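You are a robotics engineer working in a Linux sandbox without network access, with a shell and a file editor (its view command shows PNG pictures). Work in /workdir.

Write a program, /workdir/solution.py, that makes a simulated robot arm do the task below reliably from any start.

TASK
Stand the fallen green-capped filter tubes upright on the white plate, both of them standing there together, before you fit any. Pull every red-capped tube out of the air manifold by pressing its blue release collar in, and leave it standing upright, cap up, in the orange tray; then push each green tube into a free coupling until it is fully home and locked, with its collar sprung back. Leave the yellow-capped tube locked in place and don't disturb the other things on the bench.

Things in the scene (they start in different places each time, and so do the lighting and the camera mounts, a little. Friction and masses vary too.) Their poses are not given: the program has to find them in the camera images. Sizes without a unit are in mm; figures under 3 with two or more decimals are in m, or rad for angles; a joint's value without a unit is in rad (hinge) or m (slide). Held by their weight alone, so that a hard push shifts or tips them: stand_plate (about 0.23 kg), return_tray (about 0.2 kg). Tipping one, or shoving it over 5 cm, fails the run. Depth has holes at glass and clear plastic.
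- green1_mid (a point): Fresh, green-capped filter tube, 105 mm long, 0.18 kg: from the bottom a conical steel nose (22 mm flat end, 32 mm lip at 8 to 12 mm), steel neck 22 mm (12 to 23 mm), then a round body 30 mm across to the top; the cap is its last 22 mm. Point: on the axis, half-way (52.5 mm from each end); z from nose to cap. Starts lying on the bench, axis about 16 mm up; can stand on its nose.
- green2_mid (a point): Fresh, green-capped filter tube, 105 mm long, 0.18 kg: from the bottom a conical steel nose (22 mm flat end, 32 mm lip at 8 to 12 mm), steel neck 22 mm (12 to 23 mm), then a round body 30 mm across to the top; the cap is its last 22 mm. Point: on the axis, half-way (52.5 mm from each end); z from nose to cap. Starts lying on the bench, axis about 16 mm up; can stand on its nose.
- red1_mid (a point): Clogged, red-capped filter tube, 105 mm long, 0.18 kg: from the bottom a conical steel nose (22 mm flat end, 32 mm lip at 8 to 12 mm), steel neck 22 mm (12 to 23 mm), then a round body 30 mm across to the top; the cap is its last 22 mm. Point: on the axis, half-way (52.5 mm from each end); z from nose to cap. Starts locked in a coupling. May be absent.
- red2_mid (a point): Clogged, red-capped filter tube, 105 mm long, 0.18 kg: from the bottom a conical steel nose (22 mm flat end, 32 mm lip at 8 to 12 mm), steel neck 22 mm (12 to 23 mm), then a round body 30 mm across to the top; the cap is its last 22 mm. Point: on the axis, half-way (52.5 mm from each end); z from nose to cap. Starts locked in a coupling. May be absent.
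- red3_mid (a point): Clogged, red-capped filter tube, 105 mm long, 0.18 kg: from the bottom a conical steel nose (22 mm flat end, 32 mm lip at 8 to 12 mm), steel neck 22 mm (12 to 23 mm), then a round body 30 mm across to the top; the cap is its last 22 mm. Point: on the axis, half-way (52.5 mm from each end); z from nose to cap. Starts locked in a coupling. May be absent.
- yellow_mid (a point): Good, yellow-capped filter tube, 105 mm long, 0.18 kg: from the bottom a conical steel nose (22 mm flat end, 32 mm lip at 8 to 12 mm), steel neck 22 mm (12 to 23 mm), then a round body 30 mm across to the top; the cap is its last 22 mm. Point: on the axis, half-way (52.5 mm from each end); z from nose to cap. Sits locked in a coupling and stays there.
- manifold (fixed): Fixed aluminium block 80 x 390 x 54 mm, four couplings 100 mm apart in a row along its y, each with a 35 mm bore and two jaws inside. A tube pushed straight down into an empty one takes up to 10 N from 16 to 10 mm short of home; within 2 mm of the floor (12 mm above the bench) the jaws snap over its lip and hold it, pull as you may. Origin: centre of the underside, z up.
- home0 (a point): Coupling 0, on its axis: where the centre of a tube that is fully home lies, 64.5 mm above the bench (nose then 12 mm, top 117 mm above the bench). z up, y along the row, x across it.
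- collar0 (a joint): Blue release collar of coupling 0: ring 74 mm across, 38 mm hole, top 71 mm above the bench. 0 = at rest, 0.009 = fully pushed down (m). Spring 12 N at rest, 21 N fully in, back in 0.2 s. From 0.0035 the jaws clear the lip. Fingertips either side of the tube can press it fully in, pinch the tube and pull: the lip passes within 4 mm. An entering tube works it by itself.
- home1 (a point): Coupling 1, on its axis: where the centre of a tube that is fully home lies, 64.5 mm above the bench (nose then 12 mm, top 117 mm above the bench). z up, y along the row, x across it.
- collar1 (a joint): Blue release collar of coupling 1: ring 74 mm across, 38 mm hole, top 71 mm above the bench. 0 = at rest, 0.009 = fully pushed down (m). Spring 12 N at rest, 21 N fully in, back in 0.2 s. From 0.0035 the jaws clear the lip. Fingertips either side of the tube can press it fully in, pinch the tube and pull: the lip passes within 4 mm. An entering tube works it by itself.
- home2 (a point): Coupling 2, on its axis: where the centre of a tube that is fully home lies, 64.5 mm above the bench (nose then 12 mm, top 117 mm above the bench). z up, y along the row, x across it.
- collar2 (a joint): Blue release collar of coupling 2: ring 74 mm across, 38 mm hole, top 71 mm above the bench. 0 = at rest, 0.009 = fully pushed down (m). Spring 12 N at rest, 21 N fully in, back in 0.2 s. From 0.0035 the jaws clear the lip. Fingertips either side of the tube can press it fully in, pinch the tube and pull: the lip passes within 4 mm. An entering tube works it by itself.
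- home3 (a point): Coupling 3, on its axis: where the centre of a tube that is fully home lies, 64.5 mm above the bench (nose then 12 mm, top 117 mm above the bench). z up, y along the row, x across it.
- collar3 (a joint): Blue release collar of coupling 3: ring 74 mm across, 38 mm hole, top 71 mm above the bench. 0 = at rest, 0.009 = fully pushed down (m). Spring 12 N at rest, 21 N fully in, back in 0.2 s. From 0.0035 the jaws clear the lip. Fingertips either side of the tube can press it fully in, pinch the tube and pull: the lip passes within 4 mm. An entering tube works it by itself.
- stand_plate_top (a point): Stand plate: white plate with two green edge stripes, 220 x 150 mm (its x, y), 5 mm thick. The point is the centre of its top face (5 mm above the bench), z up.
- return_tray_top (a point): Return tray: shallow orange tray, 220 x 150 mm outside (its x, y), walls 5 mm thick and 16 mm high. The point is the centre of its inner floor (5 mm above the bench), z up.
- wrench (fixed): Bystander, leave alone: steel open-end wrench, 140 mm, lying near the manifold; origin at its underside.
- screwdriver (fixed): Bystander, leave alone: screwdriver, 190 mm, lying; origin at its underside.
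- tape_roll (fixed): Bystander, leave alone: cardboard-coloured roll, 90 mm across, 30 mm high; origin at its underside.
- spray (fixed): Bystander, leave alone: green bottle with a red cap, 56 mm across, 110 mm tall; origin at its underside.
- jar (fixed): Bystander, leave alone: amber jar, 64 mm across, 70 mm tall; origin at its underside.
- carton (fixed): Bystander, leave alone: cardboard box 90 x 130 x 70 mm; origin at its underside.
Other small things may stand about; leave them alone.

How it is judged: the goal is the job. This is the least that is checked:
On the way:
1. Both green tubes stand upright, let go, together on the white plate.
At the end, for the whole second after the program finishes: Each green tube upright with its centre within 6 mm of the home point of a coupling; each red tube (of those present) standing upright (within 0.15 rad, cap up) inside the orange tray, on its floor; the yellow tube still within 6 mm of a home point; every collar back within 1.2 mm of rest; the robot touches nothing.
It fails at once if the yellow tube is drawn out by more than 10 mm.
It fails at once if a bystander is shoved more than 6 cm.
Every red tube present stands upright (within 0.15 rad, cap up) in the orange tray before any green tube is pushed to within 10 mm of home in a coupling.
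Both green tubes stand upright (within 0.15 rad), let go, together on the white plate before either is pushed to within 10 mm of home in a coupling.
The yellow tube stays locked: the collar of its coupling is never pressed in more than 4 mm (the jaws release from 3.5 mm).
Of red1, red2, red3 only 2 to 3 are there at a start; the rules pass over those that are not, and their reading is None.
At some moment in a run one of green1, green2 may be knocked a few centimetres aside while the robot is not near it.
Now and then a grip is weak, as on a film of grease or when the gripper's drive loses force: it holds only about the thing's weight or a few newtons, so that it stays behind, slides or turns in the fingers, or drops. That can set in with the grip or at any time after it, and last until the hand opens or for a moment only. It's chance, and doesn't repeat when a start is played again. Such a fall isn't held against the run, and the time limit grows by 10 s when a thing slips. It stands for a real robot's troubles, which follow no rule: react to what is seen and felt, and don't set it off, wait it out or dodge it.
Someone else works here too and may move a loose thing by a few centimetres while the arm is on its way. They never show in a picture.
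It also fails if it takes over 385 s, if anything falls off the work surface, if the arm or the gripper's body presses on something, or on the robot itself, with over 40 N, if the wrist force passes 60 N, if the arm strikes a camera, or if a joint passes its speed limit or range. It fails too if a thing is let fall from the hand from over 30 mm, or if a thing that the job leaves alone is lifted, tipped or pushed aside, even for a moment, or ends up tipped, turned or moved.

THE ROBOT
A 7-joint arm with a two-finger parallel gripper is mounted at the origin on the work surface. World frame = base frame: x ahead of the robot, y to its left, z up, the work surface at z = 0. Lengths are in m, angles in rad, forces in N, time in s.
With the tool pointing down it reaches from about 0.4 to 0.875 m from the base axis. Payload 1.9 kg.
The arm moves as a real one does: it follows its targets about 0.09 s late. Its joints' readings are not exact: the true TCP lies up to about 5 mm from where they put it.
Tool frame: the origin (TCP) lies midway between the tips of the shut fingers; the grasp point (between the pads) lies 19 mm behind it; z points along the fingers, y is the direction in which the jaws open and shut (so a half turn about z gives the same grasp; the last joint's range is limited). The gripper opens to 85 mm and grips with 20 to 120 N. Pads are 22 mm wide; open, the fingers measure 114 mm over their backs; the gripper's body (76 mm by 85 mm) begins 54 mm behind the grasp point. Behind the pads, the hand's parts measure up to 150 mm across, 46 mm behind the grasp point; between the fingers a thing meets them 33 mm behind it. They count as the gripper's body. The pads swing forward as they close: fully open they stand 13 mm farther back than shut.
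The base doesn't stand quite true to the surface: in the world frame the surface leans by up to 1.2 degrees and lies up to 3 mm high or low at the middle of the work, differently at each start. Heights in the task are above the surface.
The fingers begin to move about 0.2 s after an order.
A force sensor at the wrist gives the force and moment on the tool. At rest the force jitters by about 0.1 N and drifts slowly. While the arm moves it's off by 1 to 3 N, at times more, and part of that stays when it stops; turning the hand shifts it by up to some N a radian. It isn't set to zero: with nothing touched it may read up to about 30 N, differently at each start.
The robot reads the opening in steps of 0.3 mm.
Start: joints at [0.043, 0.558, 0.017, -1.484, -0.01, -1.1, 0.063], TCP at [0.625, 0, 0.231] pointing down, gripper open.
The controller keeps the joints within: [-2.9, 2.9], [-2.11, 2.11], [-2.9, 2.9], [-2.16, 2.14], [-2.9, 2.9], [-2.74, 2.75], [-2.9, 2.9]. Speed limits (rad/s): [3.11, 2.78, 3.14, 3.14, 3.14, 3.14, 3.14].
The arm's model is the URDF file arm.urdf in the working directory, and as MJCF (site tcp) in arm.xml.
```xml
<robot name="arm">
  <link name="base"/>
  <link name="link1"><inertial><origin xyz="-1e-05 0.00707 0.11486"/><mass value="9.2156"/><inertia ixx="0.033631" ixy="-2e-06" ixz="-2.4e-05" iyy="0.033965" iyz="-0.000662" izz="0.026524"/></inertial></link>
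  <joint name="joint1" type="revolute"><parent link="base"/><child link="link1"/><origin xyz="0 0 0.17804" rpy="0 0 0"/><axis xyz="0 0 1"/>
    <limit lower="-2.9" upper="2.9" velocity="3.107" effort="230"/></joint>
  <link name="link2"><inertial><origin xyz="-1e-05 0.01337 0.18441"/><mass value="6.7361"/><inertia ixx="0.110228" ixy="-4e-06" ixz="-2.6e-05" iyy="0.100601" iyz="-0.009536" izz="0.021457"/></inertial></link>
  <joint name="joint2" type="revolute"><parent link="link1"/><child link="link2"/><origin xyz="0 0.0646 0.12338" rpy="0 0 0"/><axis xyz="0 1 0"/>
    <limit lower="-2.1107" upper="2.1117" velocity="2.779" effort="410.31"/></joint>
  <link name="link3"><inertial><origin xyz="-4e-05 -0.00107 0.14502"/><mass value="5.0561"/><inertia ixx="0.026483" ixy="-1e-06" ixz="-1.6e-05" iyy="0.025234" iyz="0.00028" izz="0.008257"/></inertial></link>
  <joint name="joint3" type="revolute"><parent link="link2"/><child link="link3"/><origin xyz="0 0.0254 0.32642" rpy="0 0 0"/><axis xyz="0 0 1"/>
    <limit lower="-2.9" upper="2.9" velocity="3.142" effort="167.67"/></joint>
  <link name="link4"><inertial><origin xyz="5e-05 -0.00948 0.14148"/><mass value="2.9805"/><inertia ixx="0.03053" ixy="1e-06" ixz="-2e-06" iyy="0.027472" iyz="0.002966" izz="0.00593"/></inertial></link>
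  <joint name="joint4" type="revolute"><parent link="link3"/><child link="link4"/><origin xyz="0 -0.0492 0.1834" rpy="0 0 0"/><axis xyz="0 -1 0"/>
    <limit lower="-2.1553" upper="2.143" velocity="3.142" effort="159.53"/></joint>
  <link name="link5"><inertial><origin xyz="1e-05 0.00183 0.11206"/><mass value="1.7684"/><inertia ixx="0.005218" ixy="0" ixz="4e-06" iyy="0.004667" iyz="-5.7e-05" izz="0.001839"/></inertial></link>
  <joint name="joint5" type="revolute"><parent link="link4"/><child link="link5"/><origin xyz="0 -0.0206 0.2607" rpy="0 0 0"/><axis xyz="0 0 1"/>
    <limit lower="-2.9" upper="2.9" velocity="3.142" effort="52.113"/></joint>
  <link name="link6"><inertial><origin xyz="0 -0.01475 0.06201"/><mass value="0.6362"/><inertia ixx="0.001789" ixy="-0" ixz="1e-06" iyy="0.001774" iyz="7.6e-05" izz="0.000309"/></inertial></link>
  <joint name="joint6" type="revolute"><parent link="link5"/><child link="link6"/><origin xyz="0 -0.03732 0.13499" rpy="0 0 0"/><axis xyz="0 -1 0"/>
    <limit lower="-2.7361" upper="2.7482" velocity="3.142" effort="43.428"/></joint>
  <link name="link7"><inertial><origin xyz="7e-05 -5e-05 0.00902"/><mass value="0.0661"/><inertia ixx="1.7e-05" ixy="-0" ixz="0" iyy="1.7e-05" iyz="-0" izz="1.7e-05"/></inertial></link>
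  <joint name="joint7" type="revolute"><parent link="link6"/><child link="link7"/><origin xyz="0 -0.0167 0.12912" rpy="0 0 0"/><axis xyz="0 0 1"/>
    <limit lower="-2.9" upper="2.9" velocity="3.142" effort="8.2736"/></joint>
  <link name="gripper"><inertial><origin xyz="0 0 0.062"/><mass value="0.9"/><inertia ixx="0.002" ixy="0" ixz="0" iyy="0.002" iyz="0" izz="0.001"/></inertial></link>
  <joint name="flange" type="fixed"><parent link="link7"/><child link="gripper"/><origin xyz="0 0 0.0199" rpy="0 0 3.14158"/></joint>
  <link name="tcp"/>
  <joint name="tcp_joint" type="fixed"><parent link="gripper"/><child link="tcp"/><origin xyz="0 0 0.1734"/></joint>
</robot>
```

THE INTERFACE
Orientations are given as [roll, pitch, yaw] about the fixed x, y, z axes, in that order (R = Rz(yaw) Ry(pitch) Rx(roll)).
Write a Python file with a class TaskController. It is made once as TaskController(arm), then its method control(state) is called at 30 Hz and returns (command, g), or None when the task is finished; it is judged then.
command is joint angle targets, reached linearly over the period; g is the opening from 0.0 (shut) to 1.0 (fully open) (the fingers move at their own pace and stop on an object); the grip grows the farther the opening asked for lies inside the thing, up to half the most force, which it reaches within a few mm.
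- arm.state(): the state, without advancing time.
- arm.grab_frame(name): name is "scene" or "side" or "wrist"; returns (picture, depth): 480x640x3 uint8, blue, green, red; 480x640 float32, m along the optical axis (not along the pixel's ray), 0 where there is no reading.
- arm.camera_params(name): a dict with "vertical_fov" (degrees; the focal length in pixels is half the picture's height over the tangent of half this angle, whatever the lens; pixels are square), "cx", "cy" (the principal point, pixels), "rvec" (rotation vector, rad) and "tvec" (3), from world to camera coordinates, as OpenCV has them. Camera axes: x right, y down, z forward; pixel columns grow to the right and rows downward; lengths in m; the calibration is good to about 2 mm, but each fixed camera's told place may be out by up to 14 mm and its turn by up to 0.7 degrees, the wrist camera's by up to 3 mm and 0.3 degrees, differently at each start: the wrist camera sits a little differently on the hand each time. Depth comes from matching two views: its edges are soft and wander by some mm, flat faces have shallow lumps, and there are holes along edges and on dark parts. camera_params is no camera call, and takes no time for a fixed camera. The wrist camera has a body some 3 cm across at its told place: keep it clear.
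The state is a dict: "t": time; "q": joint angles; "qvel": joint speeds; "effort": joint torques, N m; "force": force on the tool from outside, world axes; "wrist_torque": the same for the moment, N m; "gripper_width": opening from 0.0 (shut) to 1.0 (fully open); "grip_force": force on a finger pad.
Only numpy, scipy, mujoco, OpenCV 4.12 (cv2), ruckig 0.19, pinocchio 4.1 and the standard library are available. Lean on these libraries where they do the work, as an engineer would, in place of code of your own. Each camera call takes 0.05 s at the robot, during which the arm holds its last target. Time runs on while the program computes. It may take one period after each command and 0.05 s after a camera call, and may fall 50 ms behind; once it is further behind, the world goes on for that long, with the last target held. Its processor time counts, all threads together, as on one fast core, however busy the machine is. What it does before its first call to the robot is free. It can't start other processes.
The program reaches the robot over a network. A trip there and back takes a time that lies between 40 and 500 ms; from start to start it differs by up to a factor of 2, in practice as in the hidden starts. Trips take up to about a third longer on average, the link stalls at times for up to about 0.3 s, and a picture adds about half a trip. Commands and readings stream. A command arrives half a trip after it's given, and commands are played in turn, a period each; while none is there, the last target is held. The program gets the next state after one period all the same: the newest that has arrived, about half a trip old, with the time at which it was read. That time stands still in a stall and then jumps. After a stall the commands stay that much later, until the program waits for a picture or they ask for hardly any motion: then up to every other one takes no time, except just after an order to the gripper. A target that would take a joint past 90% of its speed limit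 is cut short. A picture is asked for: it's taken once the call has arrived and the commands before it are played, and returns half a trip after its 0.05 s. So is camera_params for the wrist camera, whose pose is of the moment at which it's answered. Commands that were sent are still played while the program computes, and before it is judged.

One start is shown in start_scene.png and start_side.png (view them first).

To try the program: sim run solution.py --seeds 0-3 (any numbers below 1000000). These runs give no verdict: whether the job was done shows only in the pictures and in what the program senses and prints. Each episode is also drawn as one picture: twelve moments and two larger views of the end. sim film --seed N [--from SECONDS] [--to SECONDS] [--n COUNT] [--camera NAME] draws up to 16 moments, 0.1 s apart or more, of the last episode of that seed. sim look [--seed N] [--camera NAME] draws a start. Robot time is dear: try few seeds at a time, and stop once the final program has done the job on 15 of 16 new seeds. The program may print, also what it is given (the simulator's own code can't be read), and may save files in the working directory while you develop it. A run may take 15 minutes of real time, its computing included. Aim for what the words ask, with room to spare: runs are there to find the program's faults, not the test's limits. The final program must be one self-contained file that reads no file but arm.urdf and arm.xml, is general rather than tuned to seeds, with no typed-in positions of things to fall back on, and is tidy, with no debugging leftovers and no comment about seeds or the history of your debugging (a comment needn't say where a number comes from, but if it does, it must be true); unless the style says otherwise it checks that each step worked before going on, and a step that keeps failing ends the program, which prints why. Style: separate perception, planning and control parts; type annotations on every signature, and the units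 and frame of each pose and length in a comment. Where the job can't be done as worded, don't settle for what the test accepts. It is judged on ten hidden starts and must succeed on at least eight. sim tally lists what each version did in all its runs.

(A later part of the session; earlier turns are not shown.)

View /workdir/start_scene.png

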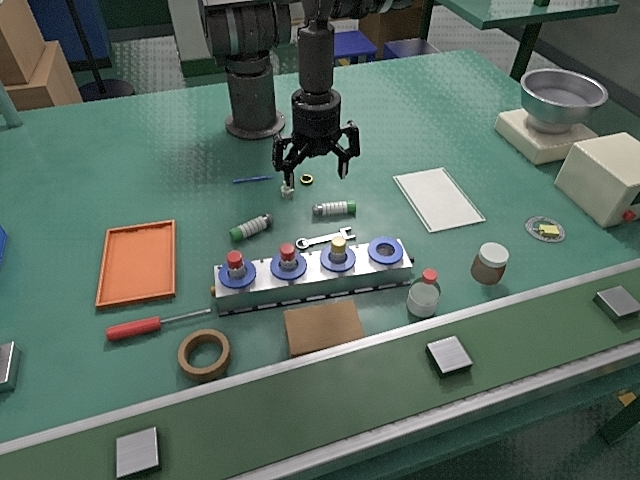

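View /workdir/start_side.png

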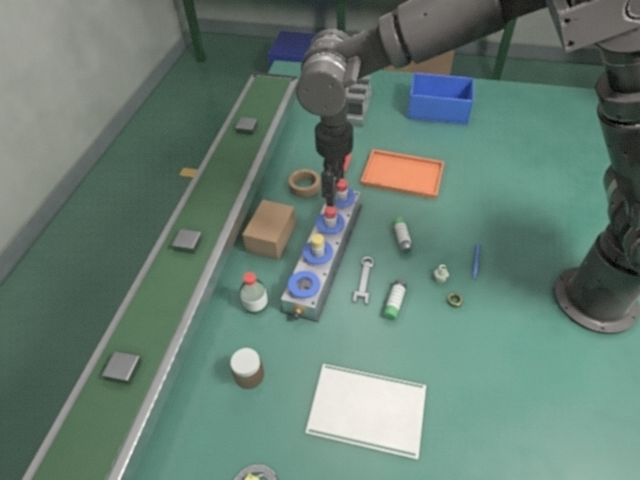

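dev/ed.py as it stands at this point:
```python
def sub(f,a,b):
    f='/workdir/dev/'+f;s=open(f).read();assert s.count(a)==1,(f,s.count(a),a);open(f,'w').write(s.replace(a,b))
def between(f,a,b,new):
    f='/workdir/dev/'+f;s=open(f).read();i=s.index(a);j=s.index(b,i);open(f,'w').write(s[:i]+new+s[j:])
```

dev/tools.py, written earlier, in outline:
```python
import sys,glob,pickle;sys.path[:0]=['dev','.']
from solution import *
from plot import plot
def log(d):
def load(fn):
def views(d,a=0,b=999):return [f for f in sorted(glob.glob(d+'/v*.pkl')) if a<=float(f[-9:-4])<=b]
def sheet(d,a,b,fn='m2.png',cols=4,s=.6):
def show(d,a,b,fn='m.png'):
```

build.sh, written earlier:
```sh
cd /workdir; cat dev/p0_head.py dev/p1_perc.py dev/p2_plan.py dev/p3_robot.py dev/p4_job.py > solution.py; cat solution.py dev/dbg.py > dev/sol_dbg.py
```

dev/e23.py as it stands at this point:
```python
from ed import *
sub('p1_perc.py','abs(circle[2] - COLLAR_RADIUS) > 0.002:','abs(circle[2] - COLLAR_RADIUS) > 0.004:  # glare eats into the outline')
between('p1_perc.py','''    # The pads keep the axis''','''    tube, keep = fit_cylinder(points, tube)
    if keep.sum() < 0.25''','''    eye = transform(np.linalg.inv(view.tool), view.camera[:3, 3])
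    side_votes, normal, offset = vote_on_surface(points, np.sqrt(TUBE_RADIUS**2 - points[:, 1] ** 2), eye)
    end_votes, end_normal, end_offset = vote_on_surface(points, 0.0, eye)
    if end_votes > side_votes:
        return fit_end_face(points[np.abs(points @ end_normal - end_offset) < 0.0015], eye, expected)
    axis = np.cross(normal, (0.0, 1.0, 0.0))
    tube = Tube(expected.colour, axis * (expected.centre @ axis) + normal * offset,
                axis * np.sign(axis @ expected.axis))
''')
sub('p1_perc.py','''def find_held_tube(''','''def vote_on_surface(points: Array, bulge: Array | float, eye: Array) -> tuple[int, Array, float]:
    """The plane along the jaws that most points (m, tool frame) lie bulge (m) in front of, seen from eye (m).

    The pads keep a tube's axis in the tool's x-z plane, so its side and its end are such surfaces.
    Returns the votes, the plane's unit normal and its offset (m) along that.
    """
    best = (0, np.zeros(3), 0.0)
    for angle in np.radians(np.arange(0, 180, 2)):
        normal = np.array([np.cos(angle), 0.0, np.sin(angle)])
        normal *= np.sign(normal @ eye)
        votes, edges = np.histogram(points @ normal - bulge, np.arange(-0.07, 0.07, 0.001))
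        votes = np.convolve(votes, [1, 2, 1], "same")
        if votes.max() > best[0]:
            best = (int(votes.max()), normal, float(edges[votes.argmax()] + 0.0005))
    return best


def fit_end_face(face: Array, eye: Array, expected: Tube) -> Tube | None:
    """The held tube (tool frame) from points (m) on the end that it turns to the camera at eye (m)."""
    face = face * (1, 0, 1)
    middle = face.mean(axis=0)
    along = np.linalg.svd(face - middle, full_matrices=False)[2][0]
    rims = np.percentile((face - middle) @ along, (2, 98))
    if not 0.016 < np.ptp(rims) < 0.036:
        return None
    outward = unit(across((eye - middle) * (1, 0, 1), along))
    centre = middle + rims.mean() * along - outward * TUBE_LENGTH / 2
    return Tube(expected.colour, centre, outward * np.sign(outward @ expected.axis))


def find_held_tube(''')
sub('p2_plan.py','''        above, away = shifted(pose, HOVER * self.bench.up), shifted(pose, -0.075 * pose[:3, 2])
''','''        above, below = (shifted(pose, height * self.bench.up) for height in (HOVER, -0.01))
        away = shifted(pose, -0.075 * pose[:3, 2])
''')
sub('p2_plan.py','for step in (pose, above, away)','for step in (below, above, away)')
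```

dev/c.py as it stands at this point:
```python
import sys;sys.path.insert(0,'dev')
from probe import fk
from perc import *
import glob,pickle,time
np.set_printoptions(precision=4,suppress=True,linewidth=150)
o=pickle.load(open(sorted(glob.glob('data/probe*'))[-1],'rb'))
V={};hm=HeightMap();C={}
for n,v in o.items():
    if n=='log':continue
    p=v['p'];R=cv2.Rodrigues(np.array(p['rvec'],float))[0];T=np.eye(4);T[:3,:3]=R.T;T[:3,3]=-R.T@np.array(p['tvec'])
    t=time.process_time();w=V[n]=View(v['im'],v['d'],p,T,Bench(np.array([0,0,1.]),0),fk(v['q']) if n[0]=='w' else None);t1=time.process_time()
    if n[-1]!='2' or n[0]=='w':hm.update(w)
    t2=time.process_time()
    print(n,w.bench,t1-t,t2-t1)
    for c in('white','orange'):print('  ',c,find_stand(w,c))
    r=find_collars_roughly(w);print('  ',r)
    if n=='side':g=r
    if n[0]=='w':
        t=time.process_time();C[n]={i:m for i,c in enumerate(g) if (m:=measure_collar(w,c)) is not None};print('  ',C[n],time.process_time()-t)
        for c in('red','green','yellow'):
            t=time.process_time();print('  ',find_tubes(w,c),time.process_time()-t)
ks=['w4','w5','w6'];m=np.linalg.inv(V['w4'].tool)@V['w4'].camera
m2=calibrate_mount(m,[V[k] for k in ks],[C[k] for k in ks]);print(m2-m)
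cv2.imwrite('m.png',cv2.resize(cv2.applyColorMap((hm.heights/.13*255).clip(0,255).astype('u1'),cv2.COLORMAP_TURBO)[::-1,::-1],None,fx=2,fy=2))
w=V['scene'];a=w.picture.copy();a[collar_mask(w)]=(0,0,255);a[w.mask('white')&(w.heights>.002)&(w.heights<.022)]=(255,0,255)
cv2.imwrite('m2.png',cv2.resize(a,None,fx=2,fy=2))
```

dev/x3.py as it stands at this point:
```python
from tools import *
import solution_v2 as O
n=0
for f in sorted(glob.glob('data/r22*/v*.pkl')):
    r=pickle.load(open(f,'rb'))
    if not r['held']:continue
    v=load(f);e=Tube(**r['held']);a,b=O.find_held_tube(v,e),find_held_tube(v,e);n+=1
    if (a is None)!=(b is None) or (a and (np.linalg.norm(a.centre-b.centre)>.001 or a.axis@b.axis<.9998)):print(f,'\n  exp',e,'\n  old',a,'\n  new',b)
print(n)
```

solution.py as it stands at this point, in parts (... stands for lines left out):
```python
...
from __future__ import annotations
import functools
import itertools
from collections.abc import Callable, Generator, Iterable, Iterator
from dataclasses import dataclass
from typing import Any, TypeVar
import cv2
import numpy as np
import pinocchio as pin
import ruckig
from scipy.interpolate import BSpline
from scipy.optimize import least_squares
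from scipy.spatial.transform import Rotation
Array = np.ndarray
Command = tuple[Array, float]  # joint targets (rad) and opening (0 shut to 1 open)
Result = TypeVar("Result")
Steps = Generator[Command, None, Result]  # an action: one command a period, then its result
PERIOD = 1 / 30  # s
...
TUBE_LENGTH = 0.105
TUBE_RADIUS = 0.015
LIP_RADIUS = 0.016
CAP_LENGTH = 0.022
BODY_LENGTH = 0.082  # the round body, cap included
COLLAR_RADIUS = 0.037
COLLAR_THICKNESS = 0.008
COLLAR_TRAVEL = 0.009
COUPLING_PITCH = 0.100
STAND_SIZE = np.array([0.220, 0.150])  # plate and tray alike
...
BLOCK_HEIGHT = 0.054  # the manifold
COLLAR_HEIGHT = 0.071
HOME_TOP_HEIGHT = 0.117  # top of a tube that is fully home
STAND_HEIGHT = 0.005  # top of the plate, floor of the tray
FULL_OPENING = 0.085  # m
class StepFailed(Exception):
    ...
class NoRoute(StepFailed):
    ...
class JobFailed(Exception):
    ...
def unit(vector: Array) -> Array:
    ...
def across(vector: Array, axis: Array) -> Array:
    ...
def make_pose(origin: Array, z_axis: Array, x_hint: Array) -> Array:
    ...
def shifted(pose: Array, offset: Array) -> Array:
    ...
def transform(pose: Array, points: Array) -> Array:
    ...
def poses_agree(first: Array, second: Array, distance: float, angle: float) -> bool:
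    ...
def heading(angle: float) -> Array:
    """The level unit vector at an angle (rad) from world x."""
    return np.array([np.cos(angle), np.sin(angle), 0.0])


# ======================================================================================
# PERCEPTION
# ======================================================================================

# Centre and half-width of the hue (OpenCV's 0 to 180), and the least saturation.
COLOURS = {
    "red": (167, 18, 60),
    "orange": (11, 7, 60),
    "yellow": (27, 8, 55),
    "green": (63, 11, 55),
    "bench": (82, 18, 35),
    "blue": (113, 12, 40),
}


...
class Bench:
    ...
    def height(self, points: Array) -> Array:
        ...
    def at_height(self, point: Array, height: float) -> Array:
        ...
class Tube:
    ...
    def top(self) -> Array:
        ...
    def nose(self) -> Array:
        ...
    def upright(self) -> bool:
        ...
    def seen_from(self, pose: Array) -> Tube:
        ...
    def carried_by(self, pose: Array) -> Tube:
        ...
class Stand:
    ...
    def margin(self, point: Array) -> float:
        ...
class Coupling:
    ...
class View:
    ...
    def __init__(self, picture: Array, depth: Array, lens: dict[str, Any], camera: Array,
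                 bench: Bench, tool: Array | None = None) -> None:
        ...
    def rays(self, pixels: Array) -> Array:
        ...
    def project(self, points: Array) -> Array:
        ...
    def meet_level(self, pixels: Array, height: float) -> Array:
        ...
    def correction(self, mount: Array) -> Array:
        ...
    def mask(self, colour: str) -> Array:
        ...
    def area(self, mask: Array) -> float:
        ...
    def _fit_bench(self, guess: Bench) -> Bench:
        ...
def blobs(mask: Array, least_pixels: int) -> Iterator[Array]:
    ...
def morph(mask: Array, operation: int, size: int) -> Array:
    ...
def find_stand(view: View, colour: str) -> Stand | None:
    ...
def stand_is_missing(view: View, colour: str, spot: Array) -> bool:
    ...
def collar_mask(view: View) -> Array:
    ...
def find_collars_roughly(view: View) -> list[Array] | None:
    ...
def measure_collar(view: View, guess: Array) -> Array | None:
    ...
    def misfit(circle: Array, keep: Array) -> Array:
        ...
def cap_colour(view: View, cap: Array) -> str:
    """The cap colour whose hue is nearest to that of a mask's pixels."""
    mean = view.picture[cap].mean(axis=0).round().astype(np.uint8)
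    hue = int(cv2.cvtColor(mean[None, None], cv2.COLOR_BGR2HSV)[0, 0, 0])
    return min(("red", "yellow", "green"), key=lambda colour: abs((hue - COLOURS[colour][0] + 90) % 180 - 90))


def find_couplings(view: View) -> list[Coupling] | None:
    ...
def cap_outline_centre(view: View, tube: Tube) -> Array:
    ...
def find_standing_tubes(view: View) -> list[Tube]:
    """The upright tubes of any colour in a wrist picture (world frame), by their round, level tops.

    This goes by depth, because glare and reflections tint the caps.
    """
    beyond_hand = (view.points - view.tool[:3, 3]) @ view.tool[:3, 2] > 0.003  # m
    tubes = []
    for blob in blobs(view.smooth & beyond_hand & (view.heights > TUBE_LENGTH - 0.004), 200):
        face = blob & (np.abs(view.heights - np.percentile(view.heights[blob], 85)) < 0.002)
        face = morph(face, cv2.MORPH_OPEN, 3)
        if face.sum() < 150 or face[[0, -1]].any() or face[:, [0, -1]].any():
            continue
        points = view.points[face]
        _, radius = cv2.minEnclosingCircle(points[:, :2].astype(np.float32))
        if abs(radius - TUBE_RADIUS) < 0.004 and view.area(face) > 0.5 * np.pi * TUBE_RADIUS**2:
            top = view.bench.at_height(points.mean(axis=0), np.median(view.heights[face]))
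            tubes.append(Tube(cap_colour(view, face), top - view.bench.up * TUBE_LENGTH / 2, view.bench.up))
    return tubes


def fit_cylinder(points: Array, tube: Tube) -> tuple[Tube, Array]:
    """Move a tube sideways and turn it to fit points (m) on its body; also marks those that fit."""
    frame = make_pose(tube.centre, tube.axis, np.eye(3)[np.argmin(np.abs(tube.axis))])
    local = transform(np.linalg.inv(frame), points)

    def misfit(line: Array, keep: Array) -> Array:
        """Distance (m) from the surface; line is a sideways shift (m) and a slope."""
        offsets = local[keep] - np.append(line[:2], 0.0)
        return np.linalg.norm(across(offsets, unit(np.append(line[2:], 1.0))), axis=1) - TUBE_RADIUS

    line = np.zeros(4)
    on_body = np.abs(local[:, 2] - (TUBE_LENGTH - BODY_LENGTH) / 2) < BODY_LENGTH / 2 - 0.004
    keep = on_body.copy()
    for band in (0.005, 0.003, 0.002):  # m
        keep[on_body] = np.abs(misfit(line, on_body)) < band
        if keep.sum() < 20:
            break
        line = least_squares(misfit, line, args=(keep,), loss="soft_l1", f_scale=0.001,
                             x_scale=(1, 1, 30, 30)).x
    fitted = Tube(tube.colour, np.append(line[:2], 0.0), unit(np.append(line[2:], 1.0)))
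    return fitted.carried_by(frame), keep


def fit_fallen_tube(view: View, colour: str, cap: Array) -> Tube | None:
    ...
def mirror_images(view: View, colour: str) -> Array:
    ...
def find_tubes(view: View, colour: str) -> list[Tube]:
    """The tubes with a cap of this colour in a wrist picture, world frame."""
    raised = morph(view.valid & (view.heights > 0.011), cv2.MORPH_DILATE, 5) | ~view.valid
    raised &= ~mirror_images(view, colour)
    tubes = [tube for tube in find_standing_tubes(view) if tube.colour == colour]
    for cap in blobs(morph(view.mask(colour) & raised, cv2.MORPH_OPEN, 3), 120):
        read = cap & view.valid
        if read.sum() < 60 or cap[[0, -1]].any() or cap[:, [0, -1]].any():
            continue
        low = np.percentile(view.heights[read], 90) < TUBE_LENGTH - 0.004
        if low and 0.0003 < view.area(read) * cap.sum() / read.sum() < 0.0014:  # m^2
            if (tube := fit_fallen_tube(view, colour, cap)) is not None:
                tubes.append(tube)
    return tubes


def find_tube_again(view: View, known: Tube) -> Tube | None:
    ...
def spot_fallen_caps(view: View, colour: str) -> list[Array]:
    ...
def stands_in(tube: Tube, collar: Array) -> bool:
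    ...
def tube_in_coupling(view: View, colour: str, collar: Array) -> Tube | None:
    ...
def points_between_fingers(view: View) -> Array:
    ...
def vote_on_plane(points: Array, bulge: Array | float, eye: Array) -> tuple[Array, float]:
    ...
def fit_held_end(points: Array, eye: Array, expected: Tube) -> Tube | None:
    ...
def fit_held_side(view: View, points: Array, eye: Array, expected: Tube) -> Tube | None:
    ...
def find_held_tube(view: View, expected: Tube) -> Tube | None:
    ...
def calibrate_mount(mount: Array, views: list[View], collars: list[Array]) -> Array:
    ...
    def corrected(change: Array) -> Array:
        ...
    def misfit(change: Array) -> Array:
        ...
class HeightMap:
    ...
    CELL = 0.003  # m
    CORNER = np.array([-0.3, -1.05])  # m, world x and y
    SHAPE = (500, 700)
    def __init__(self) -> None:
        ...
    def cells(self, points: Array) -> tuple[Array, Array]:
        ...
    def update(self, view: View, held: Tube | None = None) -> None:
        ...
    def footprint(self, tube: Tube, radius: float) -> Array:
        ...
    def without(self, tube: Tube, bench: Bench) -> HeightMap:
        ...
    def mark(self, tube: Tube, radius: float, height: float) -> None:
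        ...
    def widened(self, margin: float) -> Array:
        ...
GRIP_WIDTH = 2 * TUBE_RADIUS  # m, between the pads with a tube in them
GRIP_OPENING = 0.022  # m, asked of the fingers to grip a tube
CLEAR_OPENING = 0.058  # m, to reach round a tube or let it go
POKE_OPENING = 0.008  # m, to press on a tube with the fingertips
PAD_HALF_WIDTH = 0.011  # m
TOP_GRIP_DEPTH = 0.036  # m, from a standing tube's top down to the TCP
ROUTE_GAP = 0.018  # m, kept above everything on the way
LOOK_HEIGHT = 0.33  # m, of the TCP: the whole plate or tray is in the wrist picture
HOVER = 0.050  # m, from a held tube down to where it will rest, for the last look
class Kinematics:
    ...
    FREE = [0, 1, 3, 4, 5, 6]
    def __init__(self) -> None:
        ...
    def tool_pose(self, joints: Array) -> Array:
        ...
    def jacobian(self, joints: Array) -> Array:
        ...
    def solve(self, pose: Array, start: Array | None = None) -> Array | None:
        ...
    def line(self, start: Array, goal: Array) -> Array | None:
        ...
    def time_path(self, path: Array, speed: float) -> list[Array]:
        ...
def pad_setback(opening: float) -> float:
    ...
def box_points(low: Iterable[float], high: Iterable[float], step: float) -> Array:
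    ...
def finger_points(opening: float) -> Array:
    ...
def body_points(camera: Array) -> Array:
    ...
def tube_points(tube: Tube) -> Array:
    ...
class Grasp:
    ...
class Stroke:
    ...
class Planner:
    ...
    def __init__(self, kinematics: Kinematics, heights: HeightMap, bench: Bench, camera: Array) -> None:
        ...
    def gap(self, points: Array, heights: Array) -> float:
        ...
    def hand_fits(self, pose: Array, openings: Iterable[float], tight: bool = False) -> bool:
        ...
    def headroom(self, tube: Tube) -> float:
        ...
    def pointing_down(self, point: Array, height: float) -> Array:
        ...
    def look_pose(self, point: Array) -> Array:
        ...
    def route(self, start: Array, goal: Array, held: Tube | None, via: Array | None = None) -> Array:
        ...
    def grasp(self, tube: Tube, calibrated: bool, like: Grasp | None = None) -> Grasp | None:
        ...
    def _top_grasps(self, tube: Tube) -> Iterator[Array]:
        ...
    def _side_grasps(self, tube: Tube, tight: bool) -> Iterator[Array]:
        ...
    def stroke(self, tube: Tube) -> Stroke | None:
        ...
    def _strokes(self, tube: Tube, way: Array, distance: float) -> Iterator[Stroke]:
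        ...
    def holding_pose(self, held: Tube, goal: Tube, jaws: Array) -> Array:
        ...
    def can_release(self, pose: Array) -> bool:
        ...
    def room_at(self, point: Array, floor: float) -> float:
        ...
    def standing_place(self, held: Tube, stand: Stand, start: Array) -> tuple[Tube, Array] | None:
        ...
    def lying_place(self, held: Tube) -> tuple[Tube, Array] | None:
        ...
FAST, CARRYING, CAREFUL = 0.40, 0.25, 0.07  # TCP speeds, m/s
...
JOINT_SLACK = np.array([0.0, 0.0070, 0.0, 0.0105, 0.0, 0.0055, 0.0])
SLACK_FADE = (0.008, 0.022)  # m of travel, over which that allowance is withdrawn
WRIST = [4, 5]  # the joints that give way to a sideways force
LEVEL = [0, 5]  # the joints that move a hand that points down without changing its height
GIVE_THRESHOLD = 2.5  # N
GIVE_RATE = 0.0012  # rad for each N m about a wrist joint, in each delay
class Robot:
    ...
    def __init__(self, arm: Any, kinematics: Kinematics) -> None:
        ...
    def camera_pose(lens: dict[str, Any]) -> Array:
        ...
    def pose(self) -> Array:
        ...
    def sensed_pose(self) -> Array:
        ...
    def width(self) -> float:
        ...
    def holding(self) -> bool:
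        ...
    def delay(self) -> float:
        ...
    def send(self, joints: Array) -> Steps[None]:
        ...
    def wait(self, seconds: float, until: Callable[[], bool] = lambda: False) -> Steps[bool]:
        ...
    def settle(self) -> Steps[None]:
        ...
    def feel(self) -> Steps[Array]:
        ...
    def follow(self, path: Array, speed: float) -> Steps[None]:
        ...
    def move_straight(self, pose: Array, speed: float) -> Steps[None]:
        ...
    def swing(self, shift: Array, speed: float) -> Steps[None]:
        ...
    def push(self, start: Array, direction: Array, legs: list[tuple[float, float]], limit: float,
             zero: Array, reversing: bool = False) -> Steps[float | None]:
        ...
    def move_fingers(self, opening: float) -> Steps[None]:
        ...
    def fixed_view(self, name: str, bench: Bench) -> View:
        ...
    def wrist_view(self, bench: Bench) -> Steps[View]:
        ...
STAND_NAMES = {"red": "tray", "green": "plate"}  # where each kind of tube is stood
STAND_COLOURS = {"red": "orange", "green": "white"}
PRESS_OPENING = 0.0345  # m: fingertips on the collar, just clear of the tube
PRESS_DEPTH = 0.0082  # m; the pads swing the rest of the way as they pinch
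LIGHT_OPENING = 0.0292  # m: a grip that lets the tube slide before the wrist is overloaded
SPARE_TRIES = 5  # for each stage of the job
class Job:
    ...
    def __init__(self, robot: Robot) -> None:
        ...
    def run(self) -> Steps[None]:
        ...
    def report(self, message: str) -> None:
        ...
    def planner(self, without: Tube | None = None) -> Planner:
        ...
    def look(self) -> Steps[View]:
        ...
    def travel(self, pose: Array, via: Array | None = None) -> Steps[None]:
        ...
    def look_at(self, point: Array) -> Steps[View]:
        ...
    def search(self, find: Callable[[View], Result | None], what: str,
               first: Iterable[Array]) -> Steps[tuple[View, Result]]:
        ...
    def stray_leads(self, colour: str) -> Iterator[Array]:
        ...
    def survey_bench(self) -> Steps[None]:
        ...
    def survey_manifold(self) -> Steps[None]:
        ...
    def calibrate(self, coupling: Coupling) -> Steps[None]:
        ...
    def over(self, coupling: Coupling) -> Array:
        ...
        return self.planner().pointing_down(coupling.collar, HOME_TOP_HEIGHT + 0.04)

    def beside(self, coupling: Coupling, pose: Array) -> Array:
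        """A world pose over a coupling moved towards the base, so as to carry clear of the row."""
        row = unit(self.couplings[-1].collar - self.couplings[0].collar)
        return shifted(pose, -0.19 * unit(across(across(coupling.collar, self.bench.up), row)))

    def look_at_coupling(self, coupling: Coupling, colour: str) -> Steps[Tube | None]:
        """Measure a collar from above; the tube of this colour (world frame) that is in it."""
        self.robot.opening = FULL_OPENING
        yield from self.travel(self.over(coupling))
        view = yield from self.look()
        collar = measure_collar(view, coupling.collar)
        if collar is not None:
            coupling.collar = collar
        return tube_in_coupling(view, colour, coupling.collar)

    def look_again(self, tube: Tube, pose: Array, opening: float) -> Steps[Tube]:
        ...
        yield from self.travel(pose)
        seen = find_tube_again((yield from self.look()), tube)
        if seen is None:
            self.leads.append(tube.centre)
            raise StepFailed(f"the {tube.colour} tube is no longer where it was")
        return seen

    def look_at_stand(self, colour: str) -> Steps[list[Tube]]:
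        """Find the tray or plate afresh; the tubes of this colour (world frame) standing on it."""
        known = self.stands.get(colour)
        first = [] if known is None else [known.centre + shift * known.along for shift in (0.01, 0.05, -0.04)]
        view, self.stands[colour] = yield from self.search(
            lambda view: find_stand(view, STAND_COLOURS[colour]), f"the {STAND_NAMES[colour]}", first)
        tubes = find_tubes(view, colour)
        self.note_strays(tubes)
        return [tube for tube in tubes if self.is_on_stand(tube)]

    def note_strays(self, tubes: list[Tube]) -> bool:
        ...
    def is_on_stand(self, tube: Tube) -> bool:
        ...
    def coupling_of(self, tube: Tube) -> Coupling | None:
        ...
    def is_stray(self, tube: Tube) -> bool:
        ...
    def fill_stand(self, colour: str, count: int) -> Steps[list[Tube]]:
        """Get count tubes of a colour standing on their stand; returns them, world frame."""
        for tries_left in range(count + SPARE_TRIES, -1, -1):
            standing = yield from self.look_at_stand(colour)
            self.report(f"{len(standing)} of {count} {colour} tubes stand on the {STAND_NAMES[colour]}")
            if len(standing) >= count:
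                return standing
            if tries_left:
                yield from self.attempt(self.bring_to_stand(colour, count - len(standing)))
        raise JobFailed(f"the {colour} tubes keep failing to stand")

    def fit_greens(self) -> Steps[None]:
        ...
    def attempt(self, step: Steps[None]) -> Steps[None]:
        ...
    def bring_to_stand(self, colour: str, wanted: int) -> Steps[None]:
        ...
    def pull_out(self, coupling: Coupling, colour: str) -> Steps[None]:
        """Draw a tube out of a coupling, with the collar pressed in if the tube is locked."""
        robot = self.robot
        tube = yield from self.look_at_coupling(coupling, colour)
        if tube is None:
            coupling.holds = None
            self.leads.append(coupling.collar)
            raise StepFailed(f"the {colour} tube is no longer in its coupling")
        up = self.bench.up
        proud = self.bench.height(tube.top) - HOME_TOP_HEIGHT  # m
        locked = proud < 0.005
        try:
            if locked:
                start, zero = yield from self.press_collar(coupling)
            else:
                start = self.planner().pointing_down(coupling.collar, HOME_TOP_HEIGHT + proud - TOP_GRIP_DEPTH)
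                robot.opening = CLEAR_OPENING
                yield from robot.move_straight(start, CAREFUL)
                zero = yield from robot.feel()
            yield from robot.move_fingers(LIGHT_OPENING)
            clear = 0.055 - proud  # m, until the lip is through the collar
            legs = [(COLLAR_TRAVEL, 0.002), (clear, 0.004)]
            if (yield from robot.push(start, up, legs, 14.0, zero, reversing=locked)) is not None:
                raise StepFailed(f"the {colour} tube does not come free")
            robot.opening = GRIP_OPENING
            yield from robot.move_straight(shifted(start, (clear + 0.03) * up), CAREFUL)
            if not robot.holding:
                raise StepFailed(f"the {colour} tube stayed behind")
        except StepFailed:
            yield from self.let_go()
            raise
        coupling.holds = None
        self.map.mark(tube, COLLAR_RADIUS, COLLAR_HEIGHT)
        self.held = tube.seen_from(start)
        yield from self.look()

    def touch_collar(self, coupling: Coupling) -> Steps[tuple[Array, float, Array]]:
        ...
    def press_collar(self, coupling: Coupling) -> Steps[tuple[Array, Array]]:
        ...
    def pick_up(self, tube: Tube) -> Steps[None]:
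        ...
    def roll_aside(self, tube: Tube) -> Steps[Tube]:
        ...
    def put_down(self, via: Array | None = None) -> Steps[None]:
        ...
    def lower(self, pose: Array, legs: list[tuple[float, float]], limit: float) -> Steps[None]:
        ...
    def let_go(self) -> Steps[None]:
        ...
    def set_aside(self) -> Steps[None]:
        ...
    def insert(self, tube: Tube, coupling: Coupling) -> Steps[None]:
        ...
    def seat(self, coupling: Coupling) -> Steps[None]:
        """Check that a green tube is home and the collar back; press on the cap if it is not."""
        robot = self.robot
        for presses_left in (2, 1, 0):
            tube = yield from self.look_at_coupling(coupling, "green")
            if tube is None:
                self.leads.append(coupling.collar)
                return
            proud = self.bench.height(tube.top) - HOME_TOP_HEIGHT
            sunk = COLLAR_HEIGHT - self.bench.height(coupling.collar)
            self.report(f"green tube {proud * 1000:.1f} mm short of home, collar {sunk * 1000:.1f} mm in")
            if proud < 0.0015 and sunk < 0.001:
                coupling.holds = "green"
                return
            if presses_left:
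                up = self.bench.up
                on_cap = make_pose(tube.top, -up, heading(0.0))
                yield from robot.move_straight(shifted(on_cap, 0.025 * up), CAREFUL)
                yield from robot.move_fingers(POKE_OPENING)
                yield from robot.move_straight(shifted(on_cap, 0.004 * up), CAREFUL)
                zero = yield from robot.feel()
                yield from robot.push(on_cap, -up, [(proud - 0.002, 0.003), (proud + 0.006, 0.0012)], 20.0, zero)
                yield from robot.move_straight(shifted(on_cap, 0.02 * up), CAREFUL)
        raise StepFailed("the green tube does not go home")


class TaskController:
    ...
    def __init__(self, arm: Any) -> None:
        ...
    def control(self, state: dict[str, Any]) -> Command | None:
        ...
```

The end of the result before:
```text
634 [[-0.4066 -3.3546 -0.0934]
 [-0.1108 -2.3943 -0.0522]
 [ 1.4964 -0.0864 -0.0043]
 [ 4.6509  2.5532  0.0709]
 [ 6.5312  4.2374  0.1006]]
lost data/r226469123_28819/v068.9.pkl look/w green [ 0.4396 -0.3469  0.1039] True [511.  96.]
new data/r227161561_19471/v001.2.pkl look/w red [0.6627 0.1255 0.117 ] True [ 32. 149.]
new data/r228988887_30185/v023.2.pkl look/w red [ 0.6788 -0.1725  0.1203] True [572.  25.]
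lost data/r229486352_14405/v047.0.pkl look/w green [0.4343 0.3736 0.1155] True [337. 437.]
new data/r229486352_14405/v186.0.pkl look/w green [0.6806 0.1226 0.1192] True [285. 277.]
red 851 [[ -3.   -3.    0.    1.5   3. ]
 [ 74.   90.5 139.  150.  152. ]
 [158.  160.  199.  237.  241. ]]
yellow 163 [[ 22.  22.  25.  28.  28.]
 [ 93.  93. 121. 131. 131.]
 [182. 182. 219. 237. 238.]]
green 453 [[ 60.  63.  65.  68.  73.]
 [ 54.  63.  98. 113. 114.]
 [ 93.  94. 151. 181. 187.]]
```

```bash
cd /workdir && cat > dev/e26.py <<'E'
from ed import *
between('p1_perc.py','''    beyond_hand = ''','def fit_cylinder','''    beyond_hand = view.valid & ((view.points - view.tool[:3, 3]) @ view.tool[:3, 2] > 0.003)  # m
    tubes = []
    for blob in blobs(view.smooth & beyond_hand & (view.heights > TUBE_LENGTH - 0.005), 200):
        face = blob & (np.abs(view.heights - np.percentile(view.heights[blob], 85)) < 0.002)
        face = morph(face, cv2.MORPH_OPEN, 3)
        if view.area(face) < 0.4 * np.pi * TUBE_RADIUS**2 or face[[0, -1]].any() or face[:, [0, -1]].any():
            continue
        middle, radius = cv2.minEnclosingCircle(view.points[face][:, :2].astype(np.float32))
        if abs(radius - TUBE_RADIUS) > 0.004:
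            continue
        height = float(np.median(view.heights[face]))
        cap = (beyond_hand & (view.heights > height - CAP_LENGTH)
               & (np.linalg.norm(view.points[..., :2] - middle, axis=2) < 2 * TUBE_RADIUS))
        seen = np.argwhere(morph(cap, cv2.MORPH_CLOSE, 7)).mean(axis=0)[::-1]
        pixel, colour = seen.copy(), cap_colour(view, face)
        for _ in range(4):
            tube = Tube(colour, view.meet_level(pixel, height) - view.bench.up * TUBE_LENGTH / 2, view.bench.up)
            pixel += seen - cap_outline_centre(view, tube)
        tubes.append(tube)
    return tubes


''')
sub('p1_perc.py','''min(("red", "yellow", "green"), key=lambda colour: abs((hue - COLOURS[colour][0] + 90) % 180 - 90))''','''min(CAP_HUES, key=lambda colour: abs((hue - CAP_HUES[colour] + 90) % 180 - 90))''')
sub('p1_perc.py','''    "yellow": (27, 8, 55),
''','')
sub('p1_perc.py','''    "blue": (113, 12, 40),
}
''','''    "blue": (113, 12, 40),
}
CAP_HUES = {"red": 0, "yellow": 25, "green": 65}  # of a cap's end face
''')
E
cd dev && python3 e26.py && cd .. && sh dev/build.sh && awk 'length>120' solution.py; grep -n '"yellow"' solution.py; sed -i "s/for c in('red','green','yellow'):/for c in('red','green'):/" dev/x4.py; python3 dev/x4.py; python3 -c "
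from dev.tools import *
cv2.imwrite('m.png',np.hstack([load(f).picture for f in ('data/r226469123_28819/v068.9.pkl','data/r229486352_14405/v047.0.pkl')]))"
```

View /workdir/m.png

```text
121:CAP_HUES = {"red": 0, "yellow": 25, "green": 65}  # of a cap's end face
375:    return couplings if colours.count("yellow") == 1 and "red" in colours and "green" not in colours else None
586 [[-1.9904 -2.111  -0.0845]
 [-0.6678 -1.288  -0.0485]
 [ 0.7466 -0.0133 -0.0083]
 [ 3.7082  1.7443  0.0538]
 [ 4.9634  3.8417  0.0756]]
lost data/r226469123_28819/v068.9.pkl look/w green [ 0.4396 -0.3469  0.1039] True [511.  96.]
new data/r227161561_19471/v001.2.pkl look/w red [0.6623 0.1259 0.117 ] True [ 32. 150.]
new data/r228988887_30185/v023.2.pkl look/w red [ 0.679  -0.1733  0.1203] True [573.  25.]
new data/r229486352_14405/v186.0.pkl look/w green [0.6796 0.1228 0.1192] True [285. 279.]
red 581 [[ -3.   -3.    0.    1.2   3. ]
 [ 74.   92.  139.  150.  152. ]
 [158.  160.6 199.  237.  241. ]]
yellow 114 [[ 22.    22.    25.    27.87  28.  ]
 [ 93.    94.69 121.   131.   131.  ]
 [182.   182.13 219.   237.   238.  ]]
green 304 [[ 60.    63.    65.    68.    73.  ]
 [ 54.    63.    98.   113.   114.  ]
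 [ 93.    94.48 151.   180.94 187.  ]]
```

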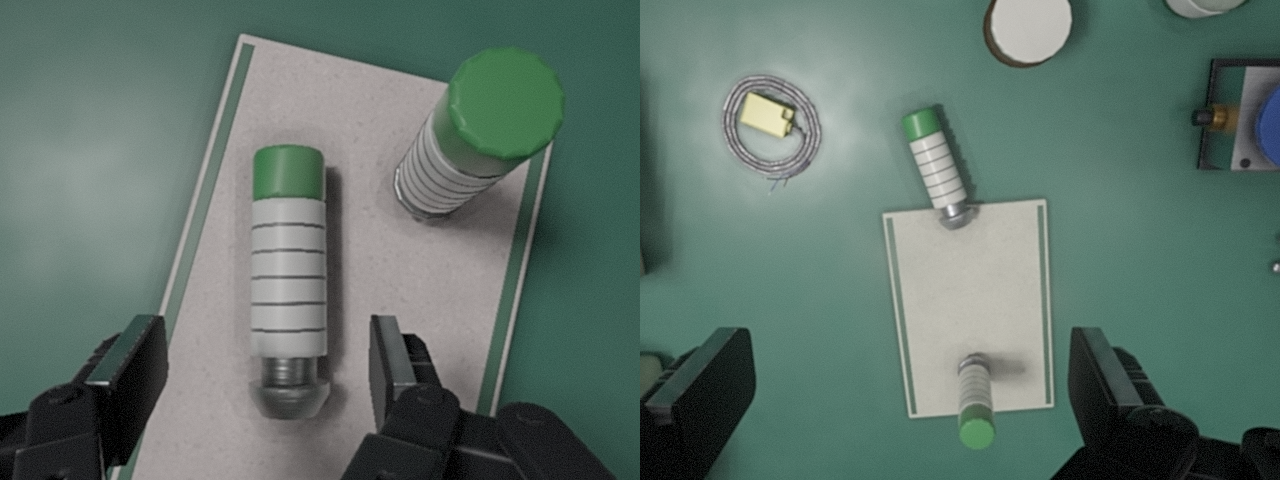

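```bash
cd /workdir && cat > dev/x5.py <<'E'
from tools import *
import solution_v3 as O, solution as N, inspect, collections, time
from multiprocessing import Pool
N.Q=[]
exec(inspect.getsource(N.find_standing_tubes).replace('        tubes.append(tube)','        tubes.append(tube);Q.append((radius*1e3,view.area(face)/np.pi/.015**2))'),N.__dict__)
def job(f):
    r=pickle.load(open(f,'rb'));N.Q.clear()
    if r['held']:return []
    v=load(f);o=O.View(r['im'],r['d'],r['lens'],r['cam'],O.Bench(*r['bench']),r['tool']);out=[]
    tag=[k for k in('look_at_coupling','pick_up','look_at_stand') if k in r['tag']]
    if not tag:return []
    t0=time.process_time();T=N.find_standing_tubes(v);dt=time.process_time()-t0
    for y,q in zip(T,N.Q):
        if tag[0]!='look_at_stand' and np.linalg.norm((y.top-v.tool[:3,3])[:2])>.03 or y.colour=='yellow':continue
        a=[x for x in O.find_tubes(o,y.colour) if np.linalg.norm(x.centre-y.centre)<.01]
        if not a:continue
        e=[0]*4
        if tag[0]=='look_at_coupling':
            c=v.bench.at_height(y.top,.071);c=measure_collar(v,c);c=v.bench.at_height(c,.117);e=[*(y.top-c)[:2],*(a[0].top-c)[:2]]
        out.append((tag[0],[*(1e3*(y.centre-a[0].centre)[:2]),*np.array(e)*1e3,*q,dt]))
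    return out
R=sum(Pool(4).map(job,sorted(glob.glob('data/r22*/v*.pkl'))),[])
for k in('look_at_coupling','pick_up','look_at_stand'):
    A=np.array([r[1] for r in R if r[0]==k]);print(k,len(A),'dx dy | new-collar | old-collar | radius area dt');print(np.percentile(A,[0,5,50,95,100],axis=0).round(2))
E
python3 dev/x5.py
```

```text
look_at_coupling 52 dx dy | new-collar | old-collar | radius area dt
[[ 0.32 -0.5  -0.14 -1.65 -3.31 -1.43 13.53  0.64  0.02]
 [ 0.77 -0.46  0.44 -1.32 -2.57 -0.97 13.77  0.7   0.02]
 [ 1.26 -0.2   0.83 -0.1  -0.51  0.06 14.07  0.73  0.02]
 [ 3.5   0.28  2.02  0.44 -0.12  0.57 14.39  0.76  0.03]
 [ 4.1   0.43  8.97  0.74  8.48  1.05 14.46  0.77  0.04]]
pick_up 24 dx dy | new-collar | old-collar | radius area dt
[[ 1.1  -0.55  0.    0.    0.    0.   13.7   0.7   0.02]
 [ 1.3  -0.54  0.    0.    0.    0.   13.85  0.71  0.02]
 [ 1.93 -0.27  0.    0.    0.    0.   14.1   0.72  0.02]
 [ 2.71 -0.06  0.    0.    0.    0.   14.28  0.75  0.02]
 [ 2.83 -0.02  0.    0.    0.    0.   14.31  0.76  0.02]]
look_at_stand 185 dx dy | new-collar | old-collar | radius area dt
[[-1.02 -0.65  0.    0.    0.    0.   11.55  0.53  0.02]
 [-0.01 -0.47  0.    0.    0.    0.   12.37  0.56  0.02]
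 [ 0.71  0.05  0.    0.    0.    0.   12.94  0.64  0.03]
 [ 3.43  0.62  0.    0.    0.    0.   13.59  0.69  0.05]
 [ 4.44  1.34  0.    0.    0.    0.   13.78  0.71  0.08]]
```

```bash
cd /workdir && python3 - <<'E'
import sys;sys.path.insert(0,'dev')
from ed import *
sub('p1_perc.py','if abs(radius - TUBE_RADIUS) > 0.004:','if not 0.6 < radius / TUBE_RADIUS < 1.25:  # soft edges make it seem small')
sub('p1_perc.py','view.area(face) < 0.4 * np.pi','view.area(face) < 0.3 * np.pi')
E
sh dev/build.sh; sed -i "s/^        out.append((tag/        if abs(e[0])>.003:print(f,r['tag'],y.top,c,v.tool[:3,3])\n        out.append((tag/" dev/x5.py; python3 dev/x5.py | grep data; python3 dev/x4.py | grep data
```

```text
data/r227161561_19471/v146.4.pkl fill_stand/attempt/bring_to_stand/pull_out/look_at_coupling/look/w/wrist_view/wait [0.6732 0.1238 0.1325] [0.6643 0.1231 0.1167] [0.6639 0.1247 0.1549]
data/r226469129_28816/v236.4.pkl fit_greens/attempt/seat/look_at_coupling/look/w/wrist_view/wait [0.6751 0.0647 0.1207] [0.6669 0.0652 0.1207] [0.6665 0.0657 0.1613]
lost data/r226469123_28819/v068.9.pkl look/w green [ 0.4396 -0.3469  0.1039] True [511.  96.]
new data/r227161561_19471/v001.2.pkl look/w red [0.6623 0.1259 0.117 ] True [ 32. 150.]
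new data/r228988887_30185/v023.2.pkl look/w red [ 0.679  -0.1733  0.1203] True [573.  25.]
new data/r229486352_14405/v186.0.pkl look/w green [0.6796 0.1228 0.1192] True [285. 279.]
```

```bash
cd /workdir && python3 - <<'E'
import sys;sys.path.insert(0,'dev')
from ed import *
sub('p1_perc.py','''        low = np.percentile(view.heights[read], 90) < TUBE_LENGTH - 0.004
        if low and 0.0003''','''        middle = np.median(view.points[read], axis=0)
        known = any(np.linalg.norm(tube.top - middle) < 0.025 for tube in standing)
        if not known and 0.0003''')
sub('p1_perc.py','''    tubes = [tube for tube in find_standing_tubes(view) if tube.colour == colour]
''','''    standing = find_standing_tubes(view)
    tubes = [tube for tube in standing if tube.colour == colour]
''')
E
sh dev/build.sh; awk 'length>120' solution.py; python3 dev/x4.py | grep data; md5sum solution.py; sim run solution.py --seeds 106,111-113 2>&1 | tee data/final_111.txt
```

```text
lost data/r226469123_28819/v068.9.pkl look/w green [ 0.4396 -0.3469  0.1039] True [511.  96.]
new data/r227161561_19471/v001.2.pkl look/w red [0.6623 0.1259 0.117 ] True [ 32. 150.]
new data/r228988887_30185/v023.2.pkl look/w red [ 0.679  -0.1733  0.1203] True [573.  25.]
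new data/r229486352_14405/v186.0.pkl look/w green [0.6796 0.1228 0.1192] True [285. 279.]
bd0170283ea1fe9561d47ab3a29330e6  solution.py
seed 106: ran (203.52 s, 4.74 s of it while the program computed)
  peaks (forces smoothed over 0.04 s; joint_speed as a share of its limit): {'wrist_N': 26.96, 'joint_speed': 0.53}; upsets: ['green1 knocked at 44.3 s']
  printed:
      3.5 s  0 of 2 green tubes stand on the plate
     22.3 s  1 of 2 green tubes stand on the plate
     45.1 s  1 of 2 green tubes stand on the plate
     64.8 s  1 of 2 green tubes stand on the plate
     83.8 s  2 of 2 green tubes stand on the plate
     86.0 s  the couplings hold ['red', 'yellow', 'red', None]
    100.5 s  0 of 2 red tubes stand on the tray
    126.8 s  1 of 2 red tubes stand on the tray
    153.7 s  2 of 2 red tubes stand on the tray
    156.8 s  2 of 2 green tubes stand on the plate
    176.9 s  green tube -0.7 mm short of home, collar 0.4 mm in
    178.9 s  1 of 1 green tubes stand on the plate
    199.7 s  green tube -0.6 mm short of home, collar 0.6 mm in
    202.0 s  2 of 2 red tubes stand on the tray
    202.0 s  done: red tubes in the tray, green tubes locked
seed 111: ran (224.32 s, 4.35 s of it while the program computed)
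  peaks (forces smoothed over 0.04 s; joint_speed as a share of its limit): {'wrist_N': 27.75, 'joint_speed': 0.53}; upsets: ['green1 knocked at 12.0 s']
  printed:
      4.3 s  0 of 2 green tubes stand on the plate
     29.3 s  1 of 2 green tubes stand on the plate
     51.9 s  2 of 2 green tubes stand on the plate
     54.1 s  the couplings hold ['yellow', 'red', 'red', 'red']
     70.5 s  0 of 3 red tubes stand on the tray
    102.9 s  1 of 3 red tubes stand on the tray
    134.3 s  2 of 3 red tubes stand on the tray
    165.5 s  3 of 3 red tubes stand on the tray
    168.7 s  2 of 2 green tubes stand on the plate
    193.3 s  green tube -0.6 mm short of home, collar 0.3 mm in
    195.5 s  1 of 1 green tubes stand on the plate
    220.4 s  green tube -0.4 mm short of home, collar 0.4 mm in
    222.8 s  3 of 3 red tubes stand on the tray
    222.8 s  done: red tubes in the tray, green tubes locked
seed 112: ran (234.97 s, 4.85 s of it while the program computed)
  peaks (forces smoothed over 0.04 s; joint_speed as a share of its limit): {'wrist_N': 31.64, 'joint_speed': 0.53}; upsets: ['green1 knocked at 50.3 s']
  printed:
      4.1 s  0 of 2 green tubes stand on the plate
     26.1 s  1 of 2 green tubes stand on the plate
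     49.5 s  2 of 2 green tubes stand on the plate
     51.7 s  the couplings hold ['red', 'red', 'red', 'yellow']
     67.5 s  0 of 3 red tubes stand on the tray
     97.0 s  1 of 3 red tubes stand on the tray
    126.7 s  2 of 3 red tubes stand on the tray
    156.8 s  3 of 3 red tubes stand on the tray
    160.0 s  1 of 2 green tubes stand on the plate
    181.5 s  2 of 2 green tubes stand on the plate
    205.1 s  green tube 0.1 mm short of home, collar 0.0 mm in
    207.4 s  1 of 1 green tubes stand on the plate
    231.1 s  green tube 0.2 mm short of home, collar -0.1 mm in
    233.4 s  3 of 3 red tubes stand on the tray
    233.4 s  done: red tubes in the tray, green tubes locked
seed 113: ran (202.12 s, 4.34 s of it while the program computed)
  peaks (forces smoothed over 0.04 s; joint_speed as a share of its limit): {'wrist_N': 26.72, 'joint_speed': 0.53}
  printed:
      3.8 s  0 of 2 green tubes stand on the plate
     23.7 s  1 of 2 green tubes stand on the plate
     47.6 s  2 of 2 green tubes stand on the plate
     49.9 s  the couplings hold ['red', 'yellow', 'red', 'red']
     65.1 s  0 of 3 red tubes stand on the tray
     91.6 s  1 of 3 red tubes stand on the tray
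    119.2 s  2 of 3 red tubes stand on the tray
    149.3 s  3 of 3 red tubes stand on the tray
    152.4 s  2 of 2 green tubes stand on the plate
    174.1 s  green tube -0.6 mm short of home, collar 0.4 mm in
    176.1 s  1 of 1 green tubes stand on the plate
    198.2 s  green tube -0.8 mm short of home, collar 0.5 mm in
    200.6 s  3 of 3 red tubes stand on the tray
    200.6 s  done: red tubes in the tray, green tubes locked
seed 106 drawn, picture: /workdir/pics/film_52_106.png
seed 111 drawn, picture: /workdir/pics/film_52_111.png
seed 112 drawn, picture: /workdir/pics/film_52_112.png
seed 113 drawn, picture: /workdir/pics/film_52_113.png
4 run
```

```bash
cd /workdir && python3 - <<'E'
import sys;sys.path.insert(0,'dev')
from ed import *
sub('p4_job.py','if proud < 0.0015 and sunk < 0.001:','if proud + sunk < 0.001:  # m; an error in the height of the bench cancels out')
E
sh dev/build.sh; awk 'length>120' solution.py; md5sum solution.py; sim run solution.py --seeds 114-117 2>&1 | tee data/final_114.txt | grep -v "tubes stand on"
```

```text
d6e55ba897faf1a6fe02b28a881aac98  solution.py
seed 114: ran (191.18 s, 4.7 s of it while the program computed)
  peaks (forces smoothed over 0.04 s; joint_speed as a share of its limit): {'wrist_N': 27.35, 'joint_speed': 0.53}; upsets: ['green1 knocked at 22.1 s']
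  printed:
     26.1 s  trouble: no room to grasp the green tube
     28.1 s  the couplings hold ['yellow', 'red', 'red', None]
    164.5 s  green tube -0.3 mm short of home, collar 0.2 mm in
    187.3 s  green tube -0.2 mm short of home, collar 0.3 mm in
    189.7 s  done: red tubes in the tray, green tubes locked
seed 115: ran (212.9 s, 4.68 s of it while the program computed)
  peaks (forces smoothed over 0.04 s; joint_speed as a share of its limit): {'wrist_N': 26.72, 'joint_speed': 0.53}; upsets: ['green1 knocked at 32.0 s']
  printed:
     65.8 s  the couplings hold ['red', 'red', 'red', 'yellow']
    184.9 s  green tube -0.3 mm short of home, collar 0.4 mm in
    209.2 s  green tube -0.5 mm short of home, collar 0.3 mm in
    211.4 s  done: red tubes in the tray, green tubes locked
seed 116: ran (252.28 s, 5.92 s of it while the program computed)
  peaks (forces smoothed over 0.04 s; joint_speed as a share of its limit): {'wrist_N': 27.75, 'joint_speed': 0.53}; upsets: ['green2 knocked at 44.2 s']
  printed:
    107.8 s  the couplings hold ['yellow', 'red', 'red', 'red']
    200.8 s  trouble: no room to grasp the green tube
    225.6 s  green tube 0.1 mm short of home, collar -0.1 mm in
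    248.7 s  green tube 0.2 mm short of home, collar 0.0 mm in
    250.8 s  done: red tubes in the tray, green tubes locked
seed 117: ran (255.47 s, 5.33 s of it while the program computed)
  peaks (forces smoothed over 0.04 s; joint_speed as a share of its limit): {'wrist_N': 29.2, 'joint_speed': 0.53}; upsets: ['green1 was moved 29 mm at 2.2 s', 'green1 knocked at 61.5 s']
  printed:
    101.6 s  the couplings hold ['red', 'red', 'yellow', 'red']
    227.2 s  green tube 0.2 mm short of home, collar -0.0 mm in
    251.5 s  green tube 0.4 mm short of home, collar -0.1 mm in
    254.0 s  done: red tubes in the tray, green tubes locked
seed 114 drawn, picture: /workdir/pics/film_56_114.png
seed 115 drawn, picture: /workdir/pics/film_56_115.png
seed 116 drawn, picture: /workdir/pics/film_56_116.png
seed 117 drawn, picture: /workdir/pics/film_56_117.png
4 run
```

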